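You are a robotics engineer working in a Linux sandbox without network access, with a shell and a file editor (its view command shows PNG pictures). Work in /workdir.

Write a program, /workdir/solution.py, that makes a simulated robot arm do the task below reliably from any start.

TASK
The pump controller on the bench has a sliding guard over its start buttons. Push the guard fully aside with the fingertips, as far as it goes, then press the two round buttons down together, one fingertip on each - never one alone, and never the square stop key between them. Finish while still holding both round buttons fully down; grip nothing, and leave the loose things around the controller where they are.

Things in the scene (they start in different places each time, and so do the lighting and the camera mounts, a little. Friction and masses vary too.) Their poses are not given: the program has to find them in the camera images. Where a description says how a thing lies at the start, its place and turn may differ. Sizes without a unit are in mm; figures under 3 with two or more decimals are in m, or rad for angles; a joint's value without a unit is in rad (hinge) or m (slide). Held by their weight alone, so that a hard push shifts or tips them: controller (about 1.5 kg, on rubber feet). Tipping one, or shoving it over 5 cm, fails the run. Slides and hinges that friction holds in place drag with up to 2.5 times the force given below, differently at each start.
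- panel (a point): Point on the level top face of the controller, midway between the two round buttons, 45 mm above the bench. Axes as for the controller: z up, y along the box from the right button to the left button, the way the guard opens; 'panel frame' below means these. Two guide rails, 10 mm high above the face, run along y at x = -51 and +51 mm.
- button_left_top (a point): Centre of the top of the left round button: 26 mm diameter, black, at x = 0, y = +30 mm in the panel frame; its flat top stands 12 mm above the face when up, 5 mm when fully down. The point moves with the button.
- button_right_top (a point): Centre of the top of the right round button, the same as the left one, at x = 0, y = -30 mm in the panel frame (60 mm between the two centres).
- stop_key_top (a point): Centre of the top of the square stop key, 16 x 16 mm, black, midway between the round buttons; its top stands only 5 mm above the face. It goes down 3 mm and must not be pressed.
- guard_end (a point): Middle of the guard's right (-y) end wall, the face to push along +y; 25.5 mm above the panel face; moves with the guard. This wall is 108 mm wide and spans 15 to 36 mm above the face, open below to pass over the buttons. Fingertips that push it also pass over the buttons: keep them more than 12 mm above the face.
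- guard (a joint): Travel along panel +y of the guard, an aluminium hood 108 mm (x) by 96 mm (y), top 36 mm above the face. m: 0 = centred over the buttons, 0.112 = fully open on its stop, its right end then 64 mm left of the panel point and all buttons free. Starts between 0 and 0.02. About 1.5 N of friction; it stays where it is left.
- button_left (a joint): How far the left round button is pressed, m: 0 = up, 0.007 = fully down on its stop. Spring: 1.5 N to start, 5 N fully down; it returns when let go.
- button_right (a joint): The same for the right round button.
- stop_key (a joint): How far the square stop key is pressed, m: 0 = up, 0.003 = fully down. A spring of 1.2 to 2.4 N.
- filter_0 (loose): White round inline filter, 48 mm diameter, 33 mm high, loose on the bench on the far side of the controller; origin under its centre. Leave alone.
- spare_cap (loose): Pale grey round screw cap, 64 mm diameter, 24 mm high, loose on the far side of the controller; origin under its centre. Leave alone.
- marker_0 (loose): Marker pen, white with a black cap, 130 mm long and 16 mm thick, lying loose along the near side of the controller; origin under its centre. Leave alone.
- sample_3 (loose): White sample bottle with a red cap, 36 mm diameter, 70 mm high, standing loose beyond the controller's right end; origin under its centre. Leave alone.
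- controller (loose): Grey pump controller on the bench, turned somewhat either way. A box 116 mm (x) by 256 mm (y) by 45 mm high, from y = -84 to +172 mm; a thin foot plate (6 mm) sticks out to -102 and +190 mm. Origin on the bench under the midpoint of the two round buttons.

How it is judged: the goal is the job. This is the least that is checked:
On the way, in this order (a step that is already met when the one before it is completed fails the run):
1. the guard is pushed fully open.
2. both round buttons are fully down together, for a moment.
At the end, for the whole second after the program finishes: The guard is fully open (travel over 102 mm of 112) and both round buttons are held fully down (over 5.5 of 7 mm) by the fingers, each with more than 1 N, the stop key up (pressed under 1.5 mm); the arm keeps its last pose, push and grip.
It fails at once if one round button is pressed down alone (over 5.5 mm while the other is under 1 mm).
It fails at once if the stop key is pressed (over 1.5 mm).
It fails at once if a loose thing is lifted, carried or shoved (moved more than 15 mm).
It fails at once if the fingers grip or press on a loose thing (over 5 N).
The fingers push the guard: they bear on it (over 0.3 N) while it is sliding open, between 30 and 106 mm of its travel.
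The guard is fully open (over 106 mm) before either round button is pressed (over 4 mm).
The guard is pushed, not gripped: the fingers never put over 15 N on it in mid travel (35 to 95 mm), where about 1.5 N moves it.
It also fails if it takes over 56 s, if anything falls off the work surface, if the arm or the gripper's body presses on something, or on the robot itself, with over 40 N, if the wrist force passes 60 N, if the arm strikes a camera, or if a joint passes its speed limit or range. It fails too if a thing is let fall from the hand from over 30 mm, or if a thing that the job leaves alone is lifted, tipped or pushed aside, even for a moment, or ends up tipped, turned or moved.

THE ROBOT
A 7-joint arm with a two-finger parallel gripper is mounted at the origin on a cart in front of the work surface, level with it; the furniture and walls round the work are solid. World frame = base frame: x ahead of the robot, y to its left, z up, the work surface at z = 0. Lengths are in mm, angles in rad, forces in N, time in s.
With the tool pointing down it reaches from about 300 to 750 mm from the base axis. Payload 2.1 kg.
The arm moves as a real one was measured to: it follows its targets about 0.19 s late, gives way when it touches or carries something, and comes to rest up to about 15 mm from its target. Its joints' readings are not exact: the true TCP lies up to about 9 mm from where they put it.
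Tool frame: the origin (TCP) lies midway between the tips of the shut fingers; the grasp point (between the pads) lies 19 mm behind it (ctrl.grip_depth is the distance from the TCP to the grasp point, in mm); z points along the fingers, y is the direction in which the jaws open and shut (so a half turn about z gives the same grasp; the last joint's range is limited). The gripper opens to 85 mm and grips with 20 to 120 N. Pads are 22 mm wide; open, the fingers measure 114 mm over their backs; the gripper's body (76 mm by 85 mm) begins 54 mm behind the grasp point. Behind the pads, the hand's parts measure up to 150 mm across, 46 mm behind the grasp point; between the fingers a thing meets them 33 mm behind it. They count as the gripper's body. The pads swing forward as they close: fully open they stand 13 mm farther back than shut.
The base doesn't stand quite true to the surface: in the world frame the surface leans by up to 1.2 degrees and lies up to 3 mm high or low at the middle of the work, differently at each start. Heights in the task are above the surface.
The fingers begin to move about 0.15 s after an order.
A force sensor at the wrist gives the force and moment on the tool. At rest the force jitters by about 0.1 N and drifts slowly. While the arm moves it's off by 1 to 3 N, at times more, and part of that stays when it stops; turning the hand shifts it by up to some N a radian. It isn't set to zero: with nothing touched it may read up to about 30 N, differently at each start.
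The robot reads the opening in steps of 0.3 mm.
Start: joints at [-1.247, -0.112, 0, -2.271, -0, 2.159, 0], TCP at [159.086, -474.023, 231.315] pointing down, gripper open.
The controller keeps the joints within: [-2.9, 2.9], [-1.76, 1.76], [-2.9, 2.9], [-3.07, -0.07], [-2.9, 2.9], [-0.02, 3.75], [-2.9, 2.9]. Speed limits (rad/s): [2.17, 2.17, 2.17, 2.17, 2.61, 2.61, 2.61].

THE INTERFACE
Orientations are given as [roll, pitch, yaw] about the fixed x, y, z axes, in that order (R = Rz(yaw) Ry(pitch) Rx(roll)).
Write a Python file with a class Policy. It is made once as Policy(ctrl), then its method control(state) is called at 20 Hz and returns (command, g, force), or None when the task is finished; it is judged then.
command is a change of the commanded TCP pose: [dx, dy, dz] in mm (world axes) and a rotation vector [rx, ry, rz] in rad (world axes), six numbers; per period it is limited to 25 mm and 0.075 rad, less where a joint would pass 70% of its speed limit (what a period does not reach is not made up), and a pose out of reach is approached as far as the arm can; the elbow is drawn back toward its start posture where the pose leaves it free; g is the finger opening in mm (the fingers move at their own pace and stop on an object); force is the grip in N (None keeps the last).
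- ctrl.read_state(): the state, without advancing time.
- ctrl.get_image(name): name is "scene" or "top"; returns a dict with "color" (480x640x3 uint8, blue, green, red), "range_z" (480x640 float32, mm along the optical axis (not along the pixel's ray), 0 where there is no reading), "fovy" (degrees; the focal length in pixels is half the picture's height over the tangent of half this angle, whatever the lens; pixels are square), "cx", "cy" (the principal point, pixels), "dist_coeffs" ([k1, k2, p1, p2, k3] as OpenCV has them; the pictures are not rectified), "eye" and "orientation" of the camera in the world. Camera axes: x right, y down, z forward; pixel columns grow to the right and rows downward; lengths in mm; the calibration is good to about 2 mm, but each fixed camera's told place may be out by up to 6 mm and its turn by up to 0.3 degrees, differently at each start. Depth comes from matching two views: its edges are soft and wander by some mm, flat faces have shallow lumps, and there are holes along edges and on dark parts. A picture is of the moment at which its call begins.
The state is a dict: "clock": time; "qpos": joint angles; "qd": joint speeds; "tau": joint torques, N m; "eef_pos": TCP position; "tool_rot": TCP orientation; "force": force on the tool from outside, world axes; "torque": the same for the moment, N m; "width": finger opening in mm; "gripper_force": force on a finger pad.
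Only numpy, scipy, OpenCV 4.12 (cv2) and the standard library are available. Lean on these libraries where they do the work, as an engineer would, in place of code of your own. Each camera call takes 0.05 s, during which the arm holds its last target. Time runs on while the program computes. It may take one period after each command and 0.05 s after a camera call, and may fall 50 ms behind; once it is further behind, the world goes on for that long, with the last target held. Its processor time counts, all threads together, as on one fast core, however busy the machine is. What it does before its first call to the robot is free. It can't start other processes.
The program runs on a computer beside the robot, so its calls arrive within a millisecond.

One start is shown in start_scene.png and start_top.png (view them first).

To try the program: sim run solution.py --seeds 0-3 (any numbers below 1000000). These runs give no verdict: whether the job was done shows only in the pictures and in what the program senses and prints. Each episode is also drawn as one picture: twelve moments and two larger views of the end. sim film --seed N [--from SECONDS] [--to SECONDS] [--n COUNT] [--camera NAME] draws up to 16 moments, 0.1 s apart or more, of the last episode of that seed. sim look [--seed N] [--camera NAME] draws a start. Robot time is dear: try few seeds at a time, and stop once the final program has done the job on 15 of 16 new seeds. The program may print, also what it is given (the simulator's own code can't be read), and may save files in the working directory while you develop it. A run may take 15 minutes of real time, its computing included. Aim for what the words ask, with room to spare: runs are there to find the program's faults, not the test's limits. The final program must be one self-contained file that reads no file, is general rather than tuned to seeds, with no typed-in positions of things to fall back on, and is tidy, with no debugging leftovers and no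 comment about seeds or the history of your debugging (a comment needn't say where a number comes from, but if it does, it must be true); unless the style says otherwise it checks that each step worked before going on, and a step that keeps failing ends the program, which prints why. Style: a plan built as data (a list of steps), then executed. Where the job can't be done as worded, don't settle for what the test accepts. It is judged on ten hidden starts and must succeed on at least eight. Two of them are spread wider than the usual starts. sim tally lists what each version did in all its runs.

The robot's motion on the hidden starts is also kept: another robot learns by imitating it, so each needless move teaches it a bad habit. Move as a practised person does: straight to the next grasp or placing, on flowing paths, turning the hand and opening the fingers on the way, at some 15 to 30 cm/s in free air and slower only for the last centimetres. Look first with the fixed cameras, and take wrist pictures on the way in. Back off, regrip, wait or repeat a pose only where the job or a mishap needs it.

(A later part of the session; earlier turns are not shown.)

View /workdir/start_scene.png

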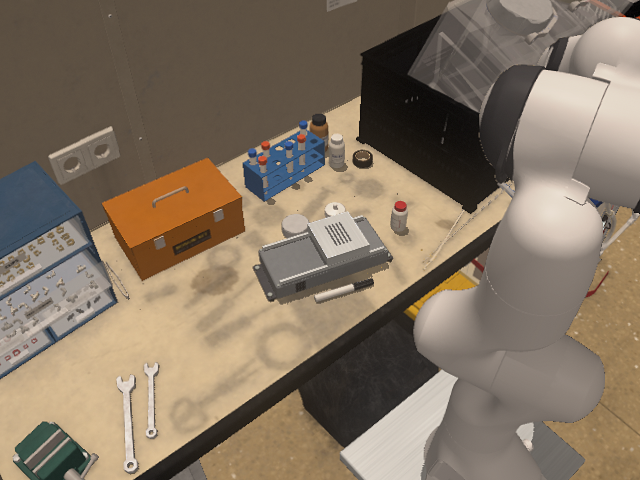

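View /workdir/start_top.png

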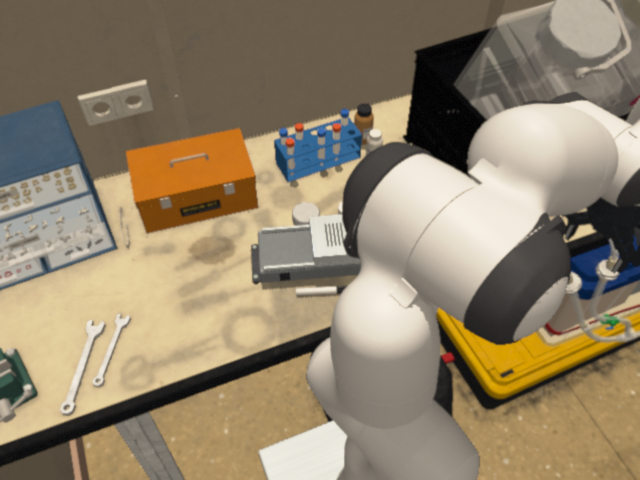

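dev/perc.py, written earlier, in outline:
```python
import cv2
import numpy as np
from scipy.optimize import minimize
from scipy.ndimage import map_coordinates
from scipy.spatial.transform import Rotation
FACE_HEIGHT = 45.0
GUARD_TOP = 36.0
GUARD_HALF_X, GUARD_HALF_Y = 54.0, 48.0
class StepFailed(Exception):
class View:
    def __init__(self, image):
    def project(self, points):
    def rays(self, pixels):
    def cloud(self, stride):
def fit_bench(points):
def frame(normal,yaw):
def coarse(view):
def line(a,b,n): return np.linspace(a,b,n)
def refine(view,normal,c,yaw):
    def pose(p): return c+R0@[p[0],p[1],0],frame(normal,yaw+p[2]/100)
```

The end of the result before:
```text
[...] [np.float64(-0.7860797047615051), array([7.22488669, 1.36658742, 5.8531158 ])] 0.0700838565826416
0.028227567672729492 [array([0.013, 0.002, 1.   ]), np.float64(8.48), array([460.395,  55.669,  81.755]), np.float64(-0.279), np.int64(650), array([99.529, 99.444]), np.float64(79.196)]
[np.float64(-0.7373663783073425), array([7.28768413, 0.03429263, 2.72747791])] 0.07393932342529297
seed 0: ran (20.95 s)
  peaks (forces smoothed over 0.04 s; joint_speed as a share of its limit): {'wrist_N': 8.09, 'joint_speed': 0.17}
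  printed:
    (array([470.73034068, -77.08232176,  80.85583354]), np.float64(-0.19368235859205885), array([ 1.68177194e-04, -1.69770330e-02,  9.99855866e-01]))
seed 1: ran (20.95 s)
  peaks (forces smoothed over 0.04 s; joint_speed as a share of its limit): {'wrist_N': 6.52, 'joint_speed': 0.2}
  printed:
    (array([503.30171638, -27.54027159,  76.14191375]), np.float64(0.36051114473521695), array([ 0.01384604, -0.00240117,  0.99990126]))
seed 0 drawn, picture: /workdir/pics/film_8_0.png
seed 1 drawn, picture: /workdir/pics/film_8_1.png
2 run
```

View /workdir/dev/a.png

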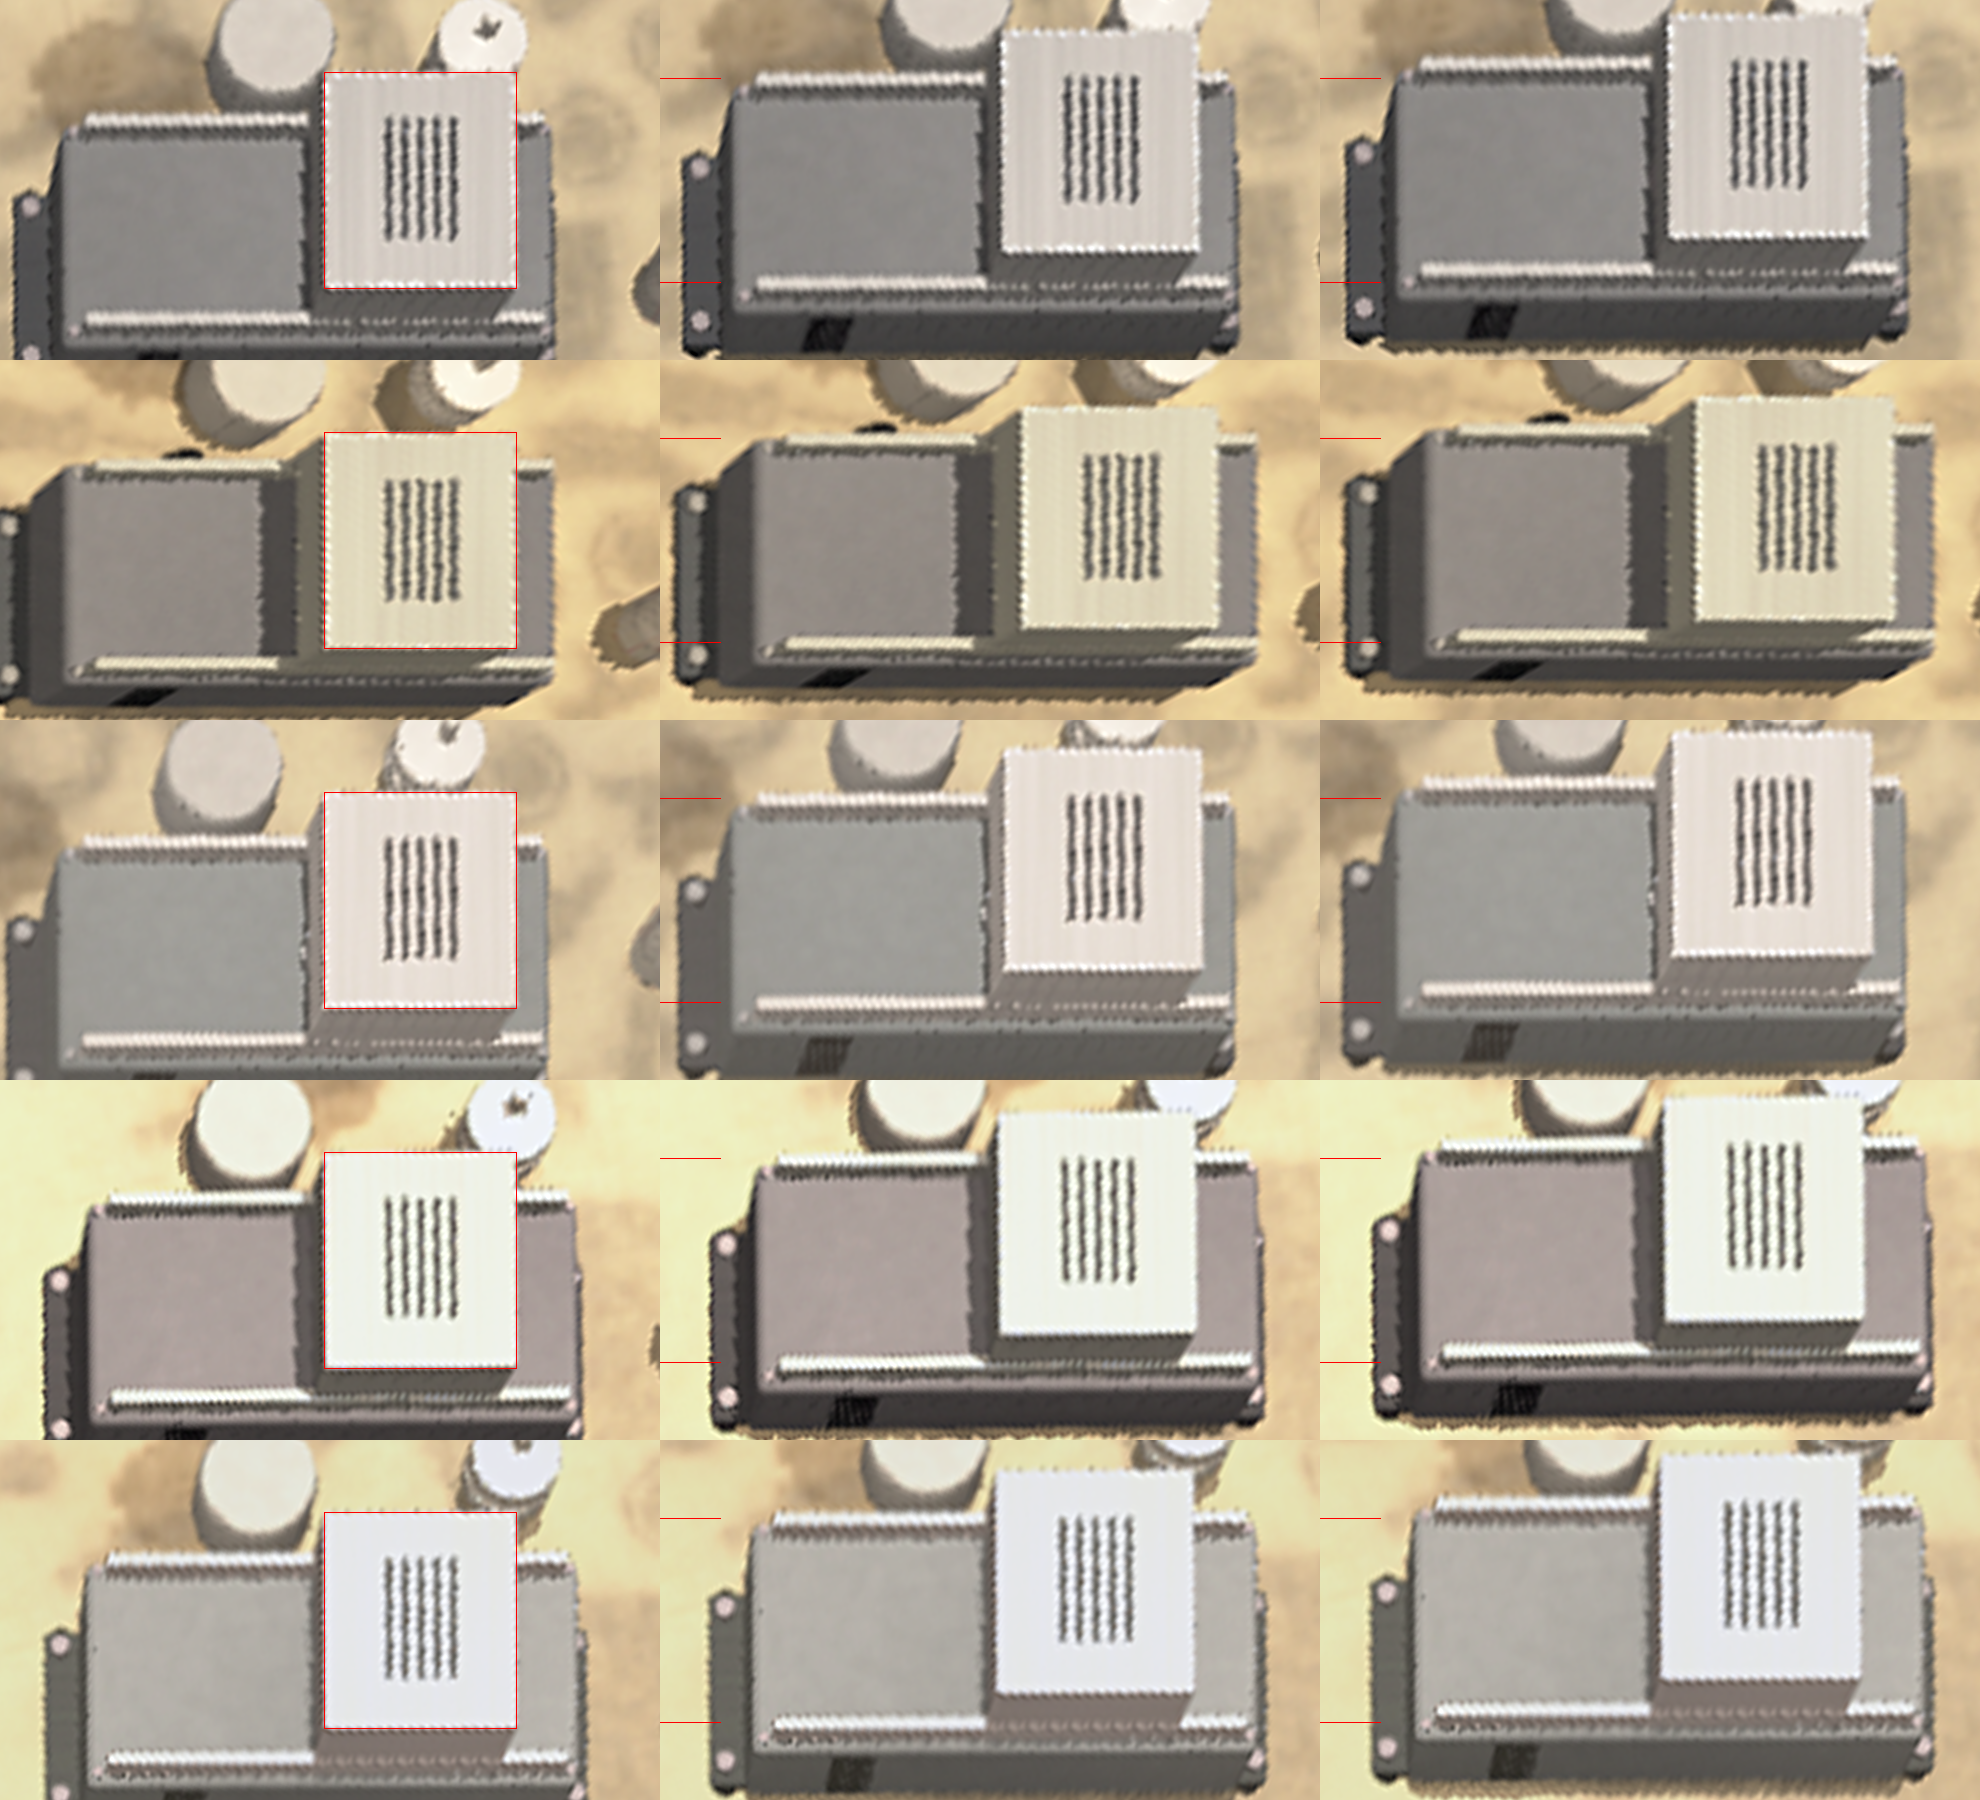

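```bash
cd /workdir; cat > dev/t2.py <<'E'
import pickle,sys,time; sys.path.insert(0,'dev')
from perc import *
np.set_printoptions(precision=1,suppress=True,linewidth=200)
rows=[]
for f in sys.argv[1:]:
    log,ims,(c,yaw,n)=pickle.load(open(f,'rb')); F=frame(n,yaw)
    f0=log[0][0]['force']
    for st,p,R in log[::5]:
        Ra=Rotation.from_euler('xyz',st['tool_rot'])
        print(f"{st['clock']:.2f}",(st['eef_pos']-c)@F,(st['eef_pos']-p)@F,np.degrees((Ra*Rotation.from_matrix(R).inv()).as_rotvec()@F),(st['force']-f0)@F,round(st['width'],1))
    for cam in (2,3):
      r1=[];r2=[]
      for im in ims:
        v=View(im[cam]); uv=v.project(im[1]['eef_pos'])[0]; u0,v0=int(uv[0])-50,int(uv[1])-85
        a=cv2.resize(v.color[v0:v0+110,u0:u0+100],None,fx=4,fy=4,interpolation=cv2.INTER_CUBIC)
        cv2.circle(a,tuple(((uv-[u0,v0]+.5)*4).astype(int)),3,(0,0,255),-1)
        z=v.cloud(1)[v0:v0+110,u0:u0+100,2]; zz=cv2.applyColorMap(np.clip(np.nan_to_num(z),0,255).astype(np.uint8),cv2.COLORMAP_TURBO); zz[np.isnan(z)]=0
        r1.append(a); r2.append(cv2.resize(zz,None,fx=4,fy=4,interpolation=cv2.INTER_NEAREST))
      rows+= [np.hstack(r1)]+([np.hstack(r2)] if cam==2 else [])
cv2.imwrite('dev/a.png',np.vstack(rows[:3]));cv2.imwrite('dev/b.png',np.vstack(rows[3:]))
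E
python3 dev/t2.py dev/exp_470.pkl dev/exp_503.pkl
```

View /workdir/dev/a.png

View /workdir/dev/b.png

View /workdir/pics/film_8_0.png

```text
0.00 [-230.7 -445.6  155.6] [-0.3 -0.4  0.1] [-0.  -0.  -0.1] [0. 0. 0.] 85.4
0.30 [-230.6 -445.3  155.3] [ -8.4 -13.1   3.6] [ 0.   0.  -2.2] [-0.5 -0.7  0.4] 73.1
0.55 [-222.1 -433.4  148.9] [-18.  -29.9   5.5] [ 0.6  0.5 -5.3] [-0.8 -0.3 -0.7] 36.2
0.80 [-201.5 -405.4  138.5] [-22.9 -42.3   6.7] [ 0.7  1.1 -7.1] [-0.8 -0.3 -0.5] 0.3
1.05 [-175.4 -364.6  127.2] [-27.2 -49.7   9.3] [ 0.3  1.4 -8.3] [-0.6 -0.1  0.1] 0.0
1.30 [-144.5 -314.9  113.6] [-29.2 -52.   10.8] [ 0.1  1.4 -8.9] [-1.8 -0.5 -0.2] 0.0
1.55 [-112.5 -261.5   99.4] [-30.  -50.8  11.6] [-0.1  1.3 -8.9] [-0.9  0.4 -0.1] 0.0
1.80 [ -83.1 -208.5   88.9] [-31.1 -46.   15. ] [-0.7  0.9 -8.3] [-1.5  0.  -0.3] 0.0
2.05 [ -57.  -160.3   75. ] [-30.4 -38.1  12.8] [-0.9  0.6 -7.1] [ 0.1  0.2 -0. ] 0.0
2.30 [ -34.5 -119.4   62.7] [-26.  -25.9   8.8] [-0.4  0.4 -5.6] [-1.2  0.7  0.3] 0.0
2.55 [-16.4 -90.7  54.8] [-16.2 -10.3   4.7] [ 0.2  0.4 -3.4] [-0.9 -0.2 -0.1] 0.0
2.80 [ -7.8 -77.3  50.3] [-7.8  2.7  0.3] [ 0.4  0.5 -1.4] [-0.7 -0.1 -0.6] 0.0
3.05 [ -6.7 -77.1  49.9] [-6.7  2.9 -0.1] [ 0.5  0.5 -1.1] [-0.8 -0.5 -0.1] 0.0
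3.30 [ -6.7 -77.7  50. ] [-6.7  2.3 -0. ] [ 0.5  0.5 -1.1] [-0.9 -0.5 -0.2] 0.0
3.55 [ -6.6 -77.4  50. ] [-6.6  2.6  0. ] [ 0.5  0.5 -1.1] [-1.  -0.5 -0.1] 0.0
3.90 [ -6.6 -77.3  50. ] [-6.6  2.7  5.5] [ 0.5  0.5 -1.1] [-1.1 -0.6 -0.2] 0.0
4.15 [ -5.3 -77.7  46.1] [-5.3  2.3 16.9] [ 0.5  0.4 -1. ] [-1.1 -0.4  0.3] 0.0
4.40 [ -3.1 -78.   31.7] [-3.1  2.  15.2] [ 0.6  0.4 -0.8] [-1.6 -0.4 -0.1] 0.0
4.65 [ -2.8 -78.1  17.7] [-2.8  1.9  2.7] [ 0.7  0.6 -0.6] [-1.1 -0.6 -0.6] 0.0
4.90 [ -2.8 -78.1  15.1] [-2.8  1.9  0.1] [ 0.7  0.7 -0.6] [-1.2 -0.5 -0. ] 0.0
5.15 [ -2.7 -78.1  15.1] [-2.7  1.9  0.1] [ 0.7  0.7 -0.6] [-1.4 -0.6 -0.2] 0.0
5.50 [ -2.7 -78.2  15. ] [-2.7  1.8  3.9] [ 0.6  0.7 -0.6] [-1.3 -0.6 -0.2] 0.0
5.75 [ -2.1 -78.5  13.2] [-2.1  1.5 13. ] [ 0.6  0.5 -0.6] [-0.9 -0.7  0.6] 0.0
6.00 [ -2.4 -78.1   2.6] [-2.4  1.9 11.5] [ 0.7  0.5 -0.6] [-0.8  0.1  0.2] 0.0
6.25 [ -2.6 -78.   -7.5] [-2.6  2.   2.5] [ 0.7  0.6 -0.6] [-1.3 -0.7 -0.3] 0.0
6.50 [ -2.7 -78.1  -9.3] [-2.7  1.9  0.7] [ 0.7  0.6 -0.6] [-1.1 -0.3  0.1] 0.0
6.75 [ -2.7 -78.2  -9.4] [-2.7  1.8  0.6] [ 0.7  0.6 -0.6] [-1.  -0.2  0.2] 0.0
7.10 [ -2.7 -78.   -9.4] [-2.7 -6.   0.6] [ 0.6  0.7 -0.6] [-1.3 -0.3  0.2] 0.0
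7.35 [ -1.8 -71.4  -9.5] [-1.8 -9.4  0.5] [0.6 0.7 0.1] [-0.8 -0.8  0.2] 0.0
7.60 [ -1.1 -61.2  -9.9] [-1.1 -9.2  0.1] [0.6 0.7 0.3] [-1.6 -1.8  0.6] -0.0
7.85 [ -0.9 -55.2 -10.3] [ -0.9 -13.2  -0.3] [0.6 0.8 0.2] [-1.7 -2.6  1.8] -0.0
8.10 [ -0.7 -45.8 -10.7] [ -0.7 -13.8  -0.7] [0.6 0.9 0.2] [-1.9 -2.3  1.9] -0.0
8.35 [ -0.4 -35.8 -11.1] [ -0.4 -13.8  -1.1] [0.5 0.9 0.2] [-2.2 -3.3  2. ] -0.0
8.60 [ -0.3 -26.1 -11.4] [ -0.3 -14.1  -1.4] [0.5 0.9 0.2] [-1.7 -3.   1.3] -0.0
8.85 [ -0.2 -16.4 -11.6] [ -0.2 -14.4  -1.6] [0.5 1.  0.2] [-2.3 -2.4  1.4] -0.0
9.10 [ -0.2  -6.6 -11.7] [ -0.2 -14.6  -1.7] [0.5 1.  0.1] [-2.2 -2.9  1.7] -0.0
9.35 [ -0.2   3.2 -11.8] [ -0.2 -14.8  -1.8] [0.4 1.  0.1] [-1.1 -2.4  1.5] -0.0
9.60 [ -0.2  12.9 -11.9] [ -0.2 -11.1  -1.9] [0.4 0.9 0.1] [-1.  -2.8  2. ] -0.0
9.85 [ -0.2  19.3 -11.8] [-0.2 -9.7 -1.8] [0.4 0.8 0.1] [-0.7 -2.5  1.1] -0.0
10.10 [ -0.2  24.1 -11.8] [-0.2 -9.9 -1.8] [0.4 0.8 0.1] [-0.3 -2.3  0.1] -0.0
10.35 [ -0.2  29.4 -11.8] [-0.2 -9.6 -1.8] [0.4 0.7 0.1] [ 0.2 -3.  -1.4] -0.0
10.60 [ -0.3  34.7 -11.7] [-0.3 -9.3 -1.7] [0.4 0.6 0.1] [ 0.6 -2.6 -1.1] -0.0
10.85 [ -0.5  39.8 -11.7] [-0.5 -9.2 -1.7] [0.4 0.5 0.1] [ 0.3 -2.6 -0.9] -0.0
11.10 [ -0.7  44.9 -11.6] [-0.7 -9.1 -1.6] [0.4 0.5 0.1] [ 0.6 -3.  -1. ] -0.0
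11.35 [ -0.9  49.7 -11.6] [-0.9 -9.3 -1.6] [0.4 0.4 0.1] [ 0.3 -2.6 -0.6] -0.0
11.60 [ -1.   51.1 -11.6] [ -1.  -12.9  -1.6] [0.3 0.4 0. ] [ 0.  -5.1  0.5] -0.0
11.85 [ -0.9  51.3 -11.6] [ -0.9 -17.7  -1.6] [ 0.2  0.4 -0.1] [-0.6 -7.5  1.9] -0.0
12.10 [ -1.   53.1 -11.5] [ -1.  -20.9  -1.5] [ 0.1  0.3 -0.1] [-0.3 -7.3  0.8] -0.0
12.35 [ -1.9  60.5 -11.5] [ -1.9 -18.5  -1.5] [ 0.1  0.3 -0.1] [-0.3 -5.9  0.4] -0.0
12.60 [ -2.7  66.  -11.6] [ -2.7 -18.   -1.6] [ 0.1  0.3 -0. ] [ 0.1 -5.8 -0.1] -0.0
12.85 [ -3.5  70.8 -11.6] [ -3.5 -18.2  -1.6] [ 0.   0.3 -0. ] [-0.2 -6.1 -0.7] -0.0
13.10 [ -4.3  76.2 -11.6] [ -4.3 -17.8  -1.6] [ 0.   0.3 -0. ] [ 0.  -5.5 -1.5] -0.0
13.35 [ -4.9  81.1 -11.6] [ -4.9 -17.9  -1.6] [ 0.   0.3 -0. ] [-0.7 -6.2 -0.9] -0.0
13.60 [ -5.1  85.6 -11.6] [ -5.1 -18.4  -1.6] [ 0.   0.3 -0. ] [-0.9 -6.2 -1. ] -0.0
13.85 [ -5.3  90.4 -11.6] [ -5.3 -18.6  -1.6] [ 0.   0.3 -0. ] [-1.2 -6.2 -0.4] -0.0
14.10 [ -5.3  95.3 -11.7] [ -5.3 -18.7  -1.7] [ 0.   0.2 -0. ] [-1.4 -6.1 -0.2] -0.0
14.35 [ -5.2 100.2 -11.7] [ -5.2 -18.8  -1.7] [ 0.   0.2 -0. ] [-1.1 -6.3 -0.6] -0.0
14.60 [ -5.1 105.1 -11.7] [ -5.1 -18.9  -1.7] [ 0.1  0.1 -0.1] [-1.2 -6.4 -0.5] -0.0
14.85 [ -5.  110.  -11.7] [ -5.  -19.   -1.7] [ 0.1  0.1 -0.1] [-1.3 -6.5 -0.5] -0.0
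15.10 [ -4.8 114.9 -11.7] [ -4.8 -19.1  -1.7] [ 0.1  0.  -0.1] [-1.6 -6.2  0.1] -0.0
15.35 [ -4.6 119.8 -11.7] [ -4.6 -19.2  -1.7] [ 0.1 -0.  -0.1] [-1.2 -6.8 -0.5] -0.0
15.60 [ -4.3 124.8 -11.8] [ -4.3 -19.2  -1.8] [ 0.1 -0.1 -0.1] [-0.9 -6.8 -0.1] -0.0
15.85 [ -4.1 129.7 -11.8] [ -4.1 -19.3  -1.8] [ 0.1 -0.1 -0.1] [-1.6 -6.5 -0.1] -0.0
16.10 [ -3.9 134.7 -11.8] [ -3.9 -19.3  -1.8] [ 0.2 -0.2 -0.1] [-1.2 -6.3  0. ] -0.0
16.35 [ -3.6 139.7 -11.9] [ -3.6 -19.3  -1.9] [ 0.2 -0.3 -0.1] [-1.7 -6.9  0.4] -0.0
16.60 [ -3.4 144.6 -11.9] [ -3.4 -19.4  -1.9] [ 0.2 -0.3 -0.1] [-1.3 -6.5  0.1] -0.0
16.85 [ -3.2 149.6 -11.9] [ -3.2 -19.4  -1.9] [ 0.2 -0.3 -0.1] [-1.1 -6.6  0.3] -0.0
17.10 [ -3.1 154.5 -11.9] [ -3.1 -15.5  -1.9] [ 0.2 -0.3 -0.1] [-1.  -6.2  0.6] -0.0
17.35 [ -3.  155.8 -11.9] [ -3.  -14.2  -1.9] [ 0.2 -0.3 -0.1] [-1.4 -6.4  0.2] -0.0
17.70 [ -3.  155.7 -11.9] [-3.  -8.3 -2.9] [ 0.2 -0.3 -0.1] [-1.6 -6.   0.2] -0.0
17.95 [ -2.9 155.2 -11.9] [-2.9  9.9 -6.2] [ 0.2 -0.3 -0.1] [-1.4 -0.3 -0. ] -0.0
18.20 [  0.5 145.9 -11.7] [ 0.5 21.4 -9.5] [ 0.  -0.4 -0.6] [-1.6 -1.  -0.8] 0.0
18.45 [  6.2 126.1  -9.5] [ 6.2 13.7 -9.4] [-0.2 -0.6 -0.6] [-1.2 -0.6  0.2] 0.0
18.70 [  6.7 113.6  -6.9] [ 6.7  1.6 -6.9] [-0.3 -0.6 -0.7] [-1.1 -0.8 -0.2] 0.0
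18.95 [  6.  113.1  -6.4] [ 6.   1.1 -6.4] [-0.3 -0.7 -0.6] [-1.  -0.3 -0.3] 35.9
19.20 [  6.  113.1  -6.5] [ 6.   1.1 -6.5] [-0.3 -0.7 -0.6] [-0.9 -0.6 -0.2] 47.9
19.45 [  5.9 113.1  -6.5] [ 5.9  1.1 -6.5] [-0.3 -0.7 -0.6] [-1.1 -0.5 -0.3] 47.9
0.00 [-481.4 -293.7  149.9] [-0.5 -0.2  0.1] [ 0.  -0.  -0.1] [0. 0. 0.] 85.4
0.30 [-480.8 -293.5  149.6] [-17.2  -7.6   3.3] [ 0.1 -0.  -3.3] [-0.4  0.2  0.3] 73.1
0.55 [-463.7 -287.2  143.1] [-37.8 -18.1   4.7] [ 0.9  0.1 -7.6] [0.  0.5 0.5] 36.2
0.80 [-423.6 -272.2  133.4] [-50.9 -26.7   6. ] [  1.3   0.5 -10.5] [-0.7 -0.6  0. ] 0.3
1.05 [-369.1 -248.3  123. ] [-59.9 -30.9   8.8] [  1.1   1.  -12.2] [-0.9  0.1  0.9] 0.0
1.30 [-304.5 -218.5  110.4] [-63.8 -31.6  10.4] [  0.8   1.  -13.2] [0.  0.3 1.4] 0.0
1.55 [-238.  -184.7  100.3] [-65.9 -28.3  14.6] [  0.1   1.  -13.3] [0.6 1.3 0.2] 0.0
1.80 [-173.5 -149.8   86.9] [-64.8 -21.5  14.3] [ -0.3   0.7 -12.5] [0.1 2.  0.8] 0.0
2.05 [-112.  -118.8   74.3] [-56.5 -14.1  12.8] [  0.2   0.1 -11.1] [0.8 1.  0.1] 0.0
2.30 [-61.1 -96.4  63.7] [-43.3  -8.5  10. ] [ 0.3  0.1 -8.3] [1.8 1.1 0.2] 0.0
2.55 [-24.2 -81.   54.9] [-23.6  -0.8   4.8] [ 0.5  0.2 -4.6] [ 1.3  1.4 -0.5] 0.0
2.80 [ -5.4 -73.2  50. ] [-5.4  6.8 -0. ] [ 0.7  0.  -1.5] [1.1 1.6 0.1] 0.0
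3.05 [ -4.6 -75.5  49.3] [-4.6  4.5 -0.7] [ 0.6  0.1 -1.1] [0.6 0.9 0.1] 0.0
3.30 [ -5.1 -76.8  49. ] [-5.1  3.2 -1. ] [ 0.4  0.2 -0.9] [0.6 1.1 0. ] 0.0
3.55 [ -5.2 -77.2  48.8] [-5.2  2.8 -1.2] [ 0.2  0.3 -0.8] [ 1.   1.5 -0.1] 0.0
3.90 [ -5.5 -77.9  48.5] [-5.5  2.1  3.9] [ 0.1  0.5 -0.7] [ 0.8  1.6 -0.3] 0.0
4.15 [ -5.6 -78.3  45.4] [-5.6  1.7 16.2] [ 0.   0.6 -0.7] [0.8 1.1 0.4] 0.0
4.40 [ -3.6 -78.7  31.2] [-3.6  1.3 14.7] [ 0.2  0.5 -0.7] [0.6 1.2 0.5] 0.0
4.65 [ -2.9 -78.8  17. ] [-2.9  1.2  2. ] [ 0.5  0.6 -0.8] [ 0.8  0.6 -0.1] 0.0
4.90 [ -3.  -79.1  14.6] [-3.   0.9 -0.4] [ 0.4  0.7 -0.7] [0.7 1.1 0.5] 0.0
5.15 [ -3.2 -79.6  14.4] [-3.2  0.4 -0.6] [ 0.2  0.8 -0.6] [0.8 1.1 0.5] 0.0
5.50 [ -3.4 -80.1  14.2] [-3.4 -0.1  3.1] [ 0.1  0.9 -0.6] [0.7 1.2 0.5] 0.0
5.75 [ -3.2 -80.7  12.6] [-3.2 -0.7 12.4] [-0.1  0.8 -0.5] [0.9 1.4 0.6] 0.0
6.00 [ -3.4 -80.3   2.1] [-3.4 -0.3 11. ] [-0.1  0.8 -0.5] [-0.2  0.8  0.3] 0.0
6.25 [ -3.6 -80.2  -8.1] [-3.6 -0.2  1.9] [ 0.   0.8 -0.5] [0.6 1.5 0.1] 0.0
6.50 [ -3.8 -80.5  -9.8] [-3.8 -0.5  0.2] [-0.1  0.9 -0.4] [ 0.5  1.1 -0. ] 0.0
6.75 [ -3.7 -80.5  -9.9] [-3.7 -0.5  0.1] [-0.1  0.9 -0.4] [0.7 1.3 0. ] 0.0
7.10 [ -3.6 -80.3  -9.9] [-3.6 -8.3  0.1] [-0.1  0.9 -0.4] [0.4 1.  0.1] 0.0
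7.35 [ -1.5 -73.8 -11.5] [ -1.5 -11.8  -1.5] [0.1 0.9 0.1] [0.  0.8 0.3] 0.0
7.60 [  0.1 -65.7 -14. ] [  0.1 -13.7  -4. ] [0.1 0.9 0.7] [ 0.4 -1.5 -0.4] -0.0
7.85 [  0.2 -61.9 -14. ] [  0.2 -19.9  -4. ] [-0.1  0.7  0.7] [ 0.1 -1.6  0.5] -0.0
8.10 [  0.3 -51.5 -14. ] [  0.3 -19.5  -4. ] [-0.1  0.8  0.8] [ 0.  -1.7  0.6] -0.0
8.35 [  0.4 -41.3 -14.1] [  0.4 -19.3  -4.1] [-0.2  0.8  0.8] [ 0.  -1.9  0.2] -0.0
8.60 [  0.5 -31.5 -14.1] [  0.5 -19.5  -4.1] [-0.2  0.8  0.8] [ 0.4 -1.3 -0.1] -0.0
8.85 [  0.6 -21.5 -14.2] [  0.6 -19.5  -4.2] [-0.2  0.8  0.8] [ 0.5 -2.1  0.4] -0.0
9.10 [  0.7 -11.6 -14.2] [  0.7 -19.6  -4.2] [-0.2  0.8  0.8] [ 0.5 -2.3  0. ] -0.0
9.35 [  0.8  -1.6 -14.3] [  0.8 -19.6  -4.3] [-0.3  0.8  0.8] [ 0.5 -1.9  0.1] -0.0
9.60 [  0.9   8.1 -14.3] [  0.9 -15.9  -4.3] [-0.3  0.8  0.8] [ 1.  -1.3  0.1] -0.0
9.85 [  1.   14.7 -14.3] [  1.  -14.3  -4.3] [-0.3  0.8  0.8] [ 0.7 -1.8 -0.1] -0.0
10.10 [  1.1  19.5 -14.4] [  1.1 -14.5  -4.4] [-0.3  0.8  0.8] [ 1.3 -2.  -0.3] -0.0
10.35 [  1.1  24.5 -14.4] [  1.1 -14.5  -4.4] [-0.3  0.8  0.8] [ 1.1 -2.1 -0.1] -0.0
10.60 [  1.1  29.6 -14.4] [  1.1 -14.4  -4.4] [-0.3  0.8  0.8] [ 1.7 -1.8 -0.6] -0.0
10.85 [  1.2  31.4 -14.4] [  1.2 -17.6  -4.4] [-0.4  0.7  0.7] [ 1.3 -4.2 -0.7] -0.0
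11.10 [  1.2  32.1 -14.4] [  1.2 -21.9  -4.4] [-0.5  0.6  0.5] [ 1.2 -5.4 -0.9] -0.0
11.35 [  1.   37.3 -14.4] [  1.  -21.7  -4.4] [-0.5  0.6  0.6] [ 1.3 -4.9 -0.9] -0.0
11.60 [  0.9  42.8 -14.4] [  0.9 -21.2  -4.4] [-0.5  0.7  0.6] [ 0.7 -4.9 -1. ] -0.0
11.85 [  0.8  47.6 -14.4] [  0.8 -21.4  -4.4] [-0.5  0.7  0.6] [ 0.4 -5.4 -0.4] -0.0
12.10 [  0.7  52.5 -14.4] [  0.7 -21.5  -4.4] [-0.5  0.7  0.6] [ 1.2 -5.3 -1. ] -0.0
12.35 [  0.6  57.5 -14.4] [  0.6 -21.5  -4.4] [-0.6  0.7  0.6] [ 0.9 -5.4 -0.7] -0.0
12.60 [  0.6  62.4 -14.5] [  0.6 -21.6  -4.5] [-0.6  0.8  0.6] [ 0.8 -4.7 -0.3] -0.0
12.85 [  0.5  67.3 -14.5] [  0.5 -21.7  -4.5] [-0.6  0.8  0.6] [ 1.  -5.  -0.6] -0.0
13.10 [  0.5  72.3 -14.5] [  0.5 -21.7  -4.5] [-0.6  0.8  0.6] [ 0.7 -4.9 -0.6] -0.0
13.35 [  0.5  77.3 -14.5] [  0.5 -21.7  -4.5] [-0.7  0.8  0.6] [ 1.1 -5.3 -0.6] -0.0
13.60 [  0.5  82.2 -14.5] [  0.5 -21.8  -4.5] [-0.7  0.8  0.6] [ 0.8 -5.4 -0.8] -0.0
13.85 [  0.4  87.2 -14.5] [  0.4 -21.8  -4.5] [-0.7  0.8  0.6] [ 1.1 -4.9 -1.3] -0.0
14.10 [  0.4  92.2 -14.5] [  0.4 -21.8  -4.5] [-0.7  0.9  0.6] [ 0.7 -5.  -0.6] -0.0
14.35 [  0.4  97.2 -14.5] [  0.4 -21.8  -4.5] [-0.7  0.9  0.6] [ 0.5 -5.2 -0.5] -0.0
14.60 [  0.4 102.2 -14.6] [  0.4 -21.8  -4.6] [-0.7  0.9  0.6] [ 1.2 -4.9 -0.9] -0.0
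14.85 [  0.4 107.2 -14.6] [  0.4 -21.8  -4.6] [-0.7  0.9  0.6] [ 0.9 -4.9 -0.3] -0.0
15.10 [  0.4 112.2 -14.6] [  0.4 -21.8  -4.6] [-0.7  0.9  0.6] [ 0.3 -5.7 -0.3] -0.0
15.35 [  0.4 117.1 -14.6] [  0.4 -21.9  -4.6] [-0.7  0.9  0.6] [ 0.9 -5.5 -0.6] -0.0
15.60 [  0.4 122.2 -14.6] [  0.4 -21.8  -4.6] [-0.7  0.9  0.6] [ 0.4 -5.4 -0.8] -0.0
15.85 [  0.3 127.1 -14.6] [  0.3 -21.9  -4.6] [-0.7  0.9  0.6] [ 0.4 -5.  -0.6] -0.0
16.10 [  0.3 132.1 -14.6] [  0.3 -21.9  -4.6] [-0.8  0.9  0.6] [ 0.3 -5.6 -0.4] -0.0
16.35 [  0.3 137.  -14.7] [  0.3 -22.   -4.7] [-0.8  0.9  0.6] [ 0.5 -5.4 -0.6] -0.0
16.60 [  0.3 142.  -14.7] [  0.3 -22.   -4.7] [-0.8  1.   0.6] [ 0.7 -5.1 -0.5] -0.0
16.85 [  0.3 147.  -14.7] [  0.3 -22.   -4.7] [-0.8  1.   0.6] [ 0.8 -5.1 -0.6] -0.0
17.10 [  0.3 151.8 -14.7] [  0.3 -18.2  -4.7] [-0.8  1.   0.6] [ 0.7 -4.8 -0.6] -0.0
17.35 [  0.3 153.3 -14.7] [  0.3 -16.7  -4.7] [-0.8  1.   0.6] [ 0.9 -4.6 -0.6] -0.0
17.70 [  0.3 153.3 -14.7] [  0.3 -10.6  -5.7] [-0.8  1.   0.6] [ 1.  -4.  -0.5] -0.0
17.95 [  0.3 152.9 -14.6] [ 0.3  7.6 -8.9] [-0.6  1.   0.2] [ 0.7  1.5 -0.3] -0.0
18.20 [  0.8 142.9 -11.5] [ 0.8 18.3 -9.3] [-0.6  0.6 -0.2] [1.1 1.  0.3] 0.0
18.45 [ -0.5 122.7  -8.3] [-0.5 10.3 -8.2] [-0.7  0.2 -0.3] [0.3 1.2 0.1] 0.0
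18.70 [ -1.  110.7  -6.6] [-1.  -1.3 -6.6] [-0.8  0.  -0.4] [0.9 0.5 0.2] 0.0
18.95 [ -1.  110.3  -6.5] [-1.  -1.7 -6.5] [-0.8  0.  -0.4] [ 0.9  0.9 -0.1] 35.9
19.20 [ -1.  110.3  -6.5] [-1.  -1.7 -6.5] [-0.8  0.  -0.4] [ 0.7  0.6 -0. ] 47.9
19.45 [ -1.  110.3  -6.5] [-1.  -1.7 -6.5] [-0.8  0.  -0.4] [ 0.8  0.6 -0.1] 47.9
```

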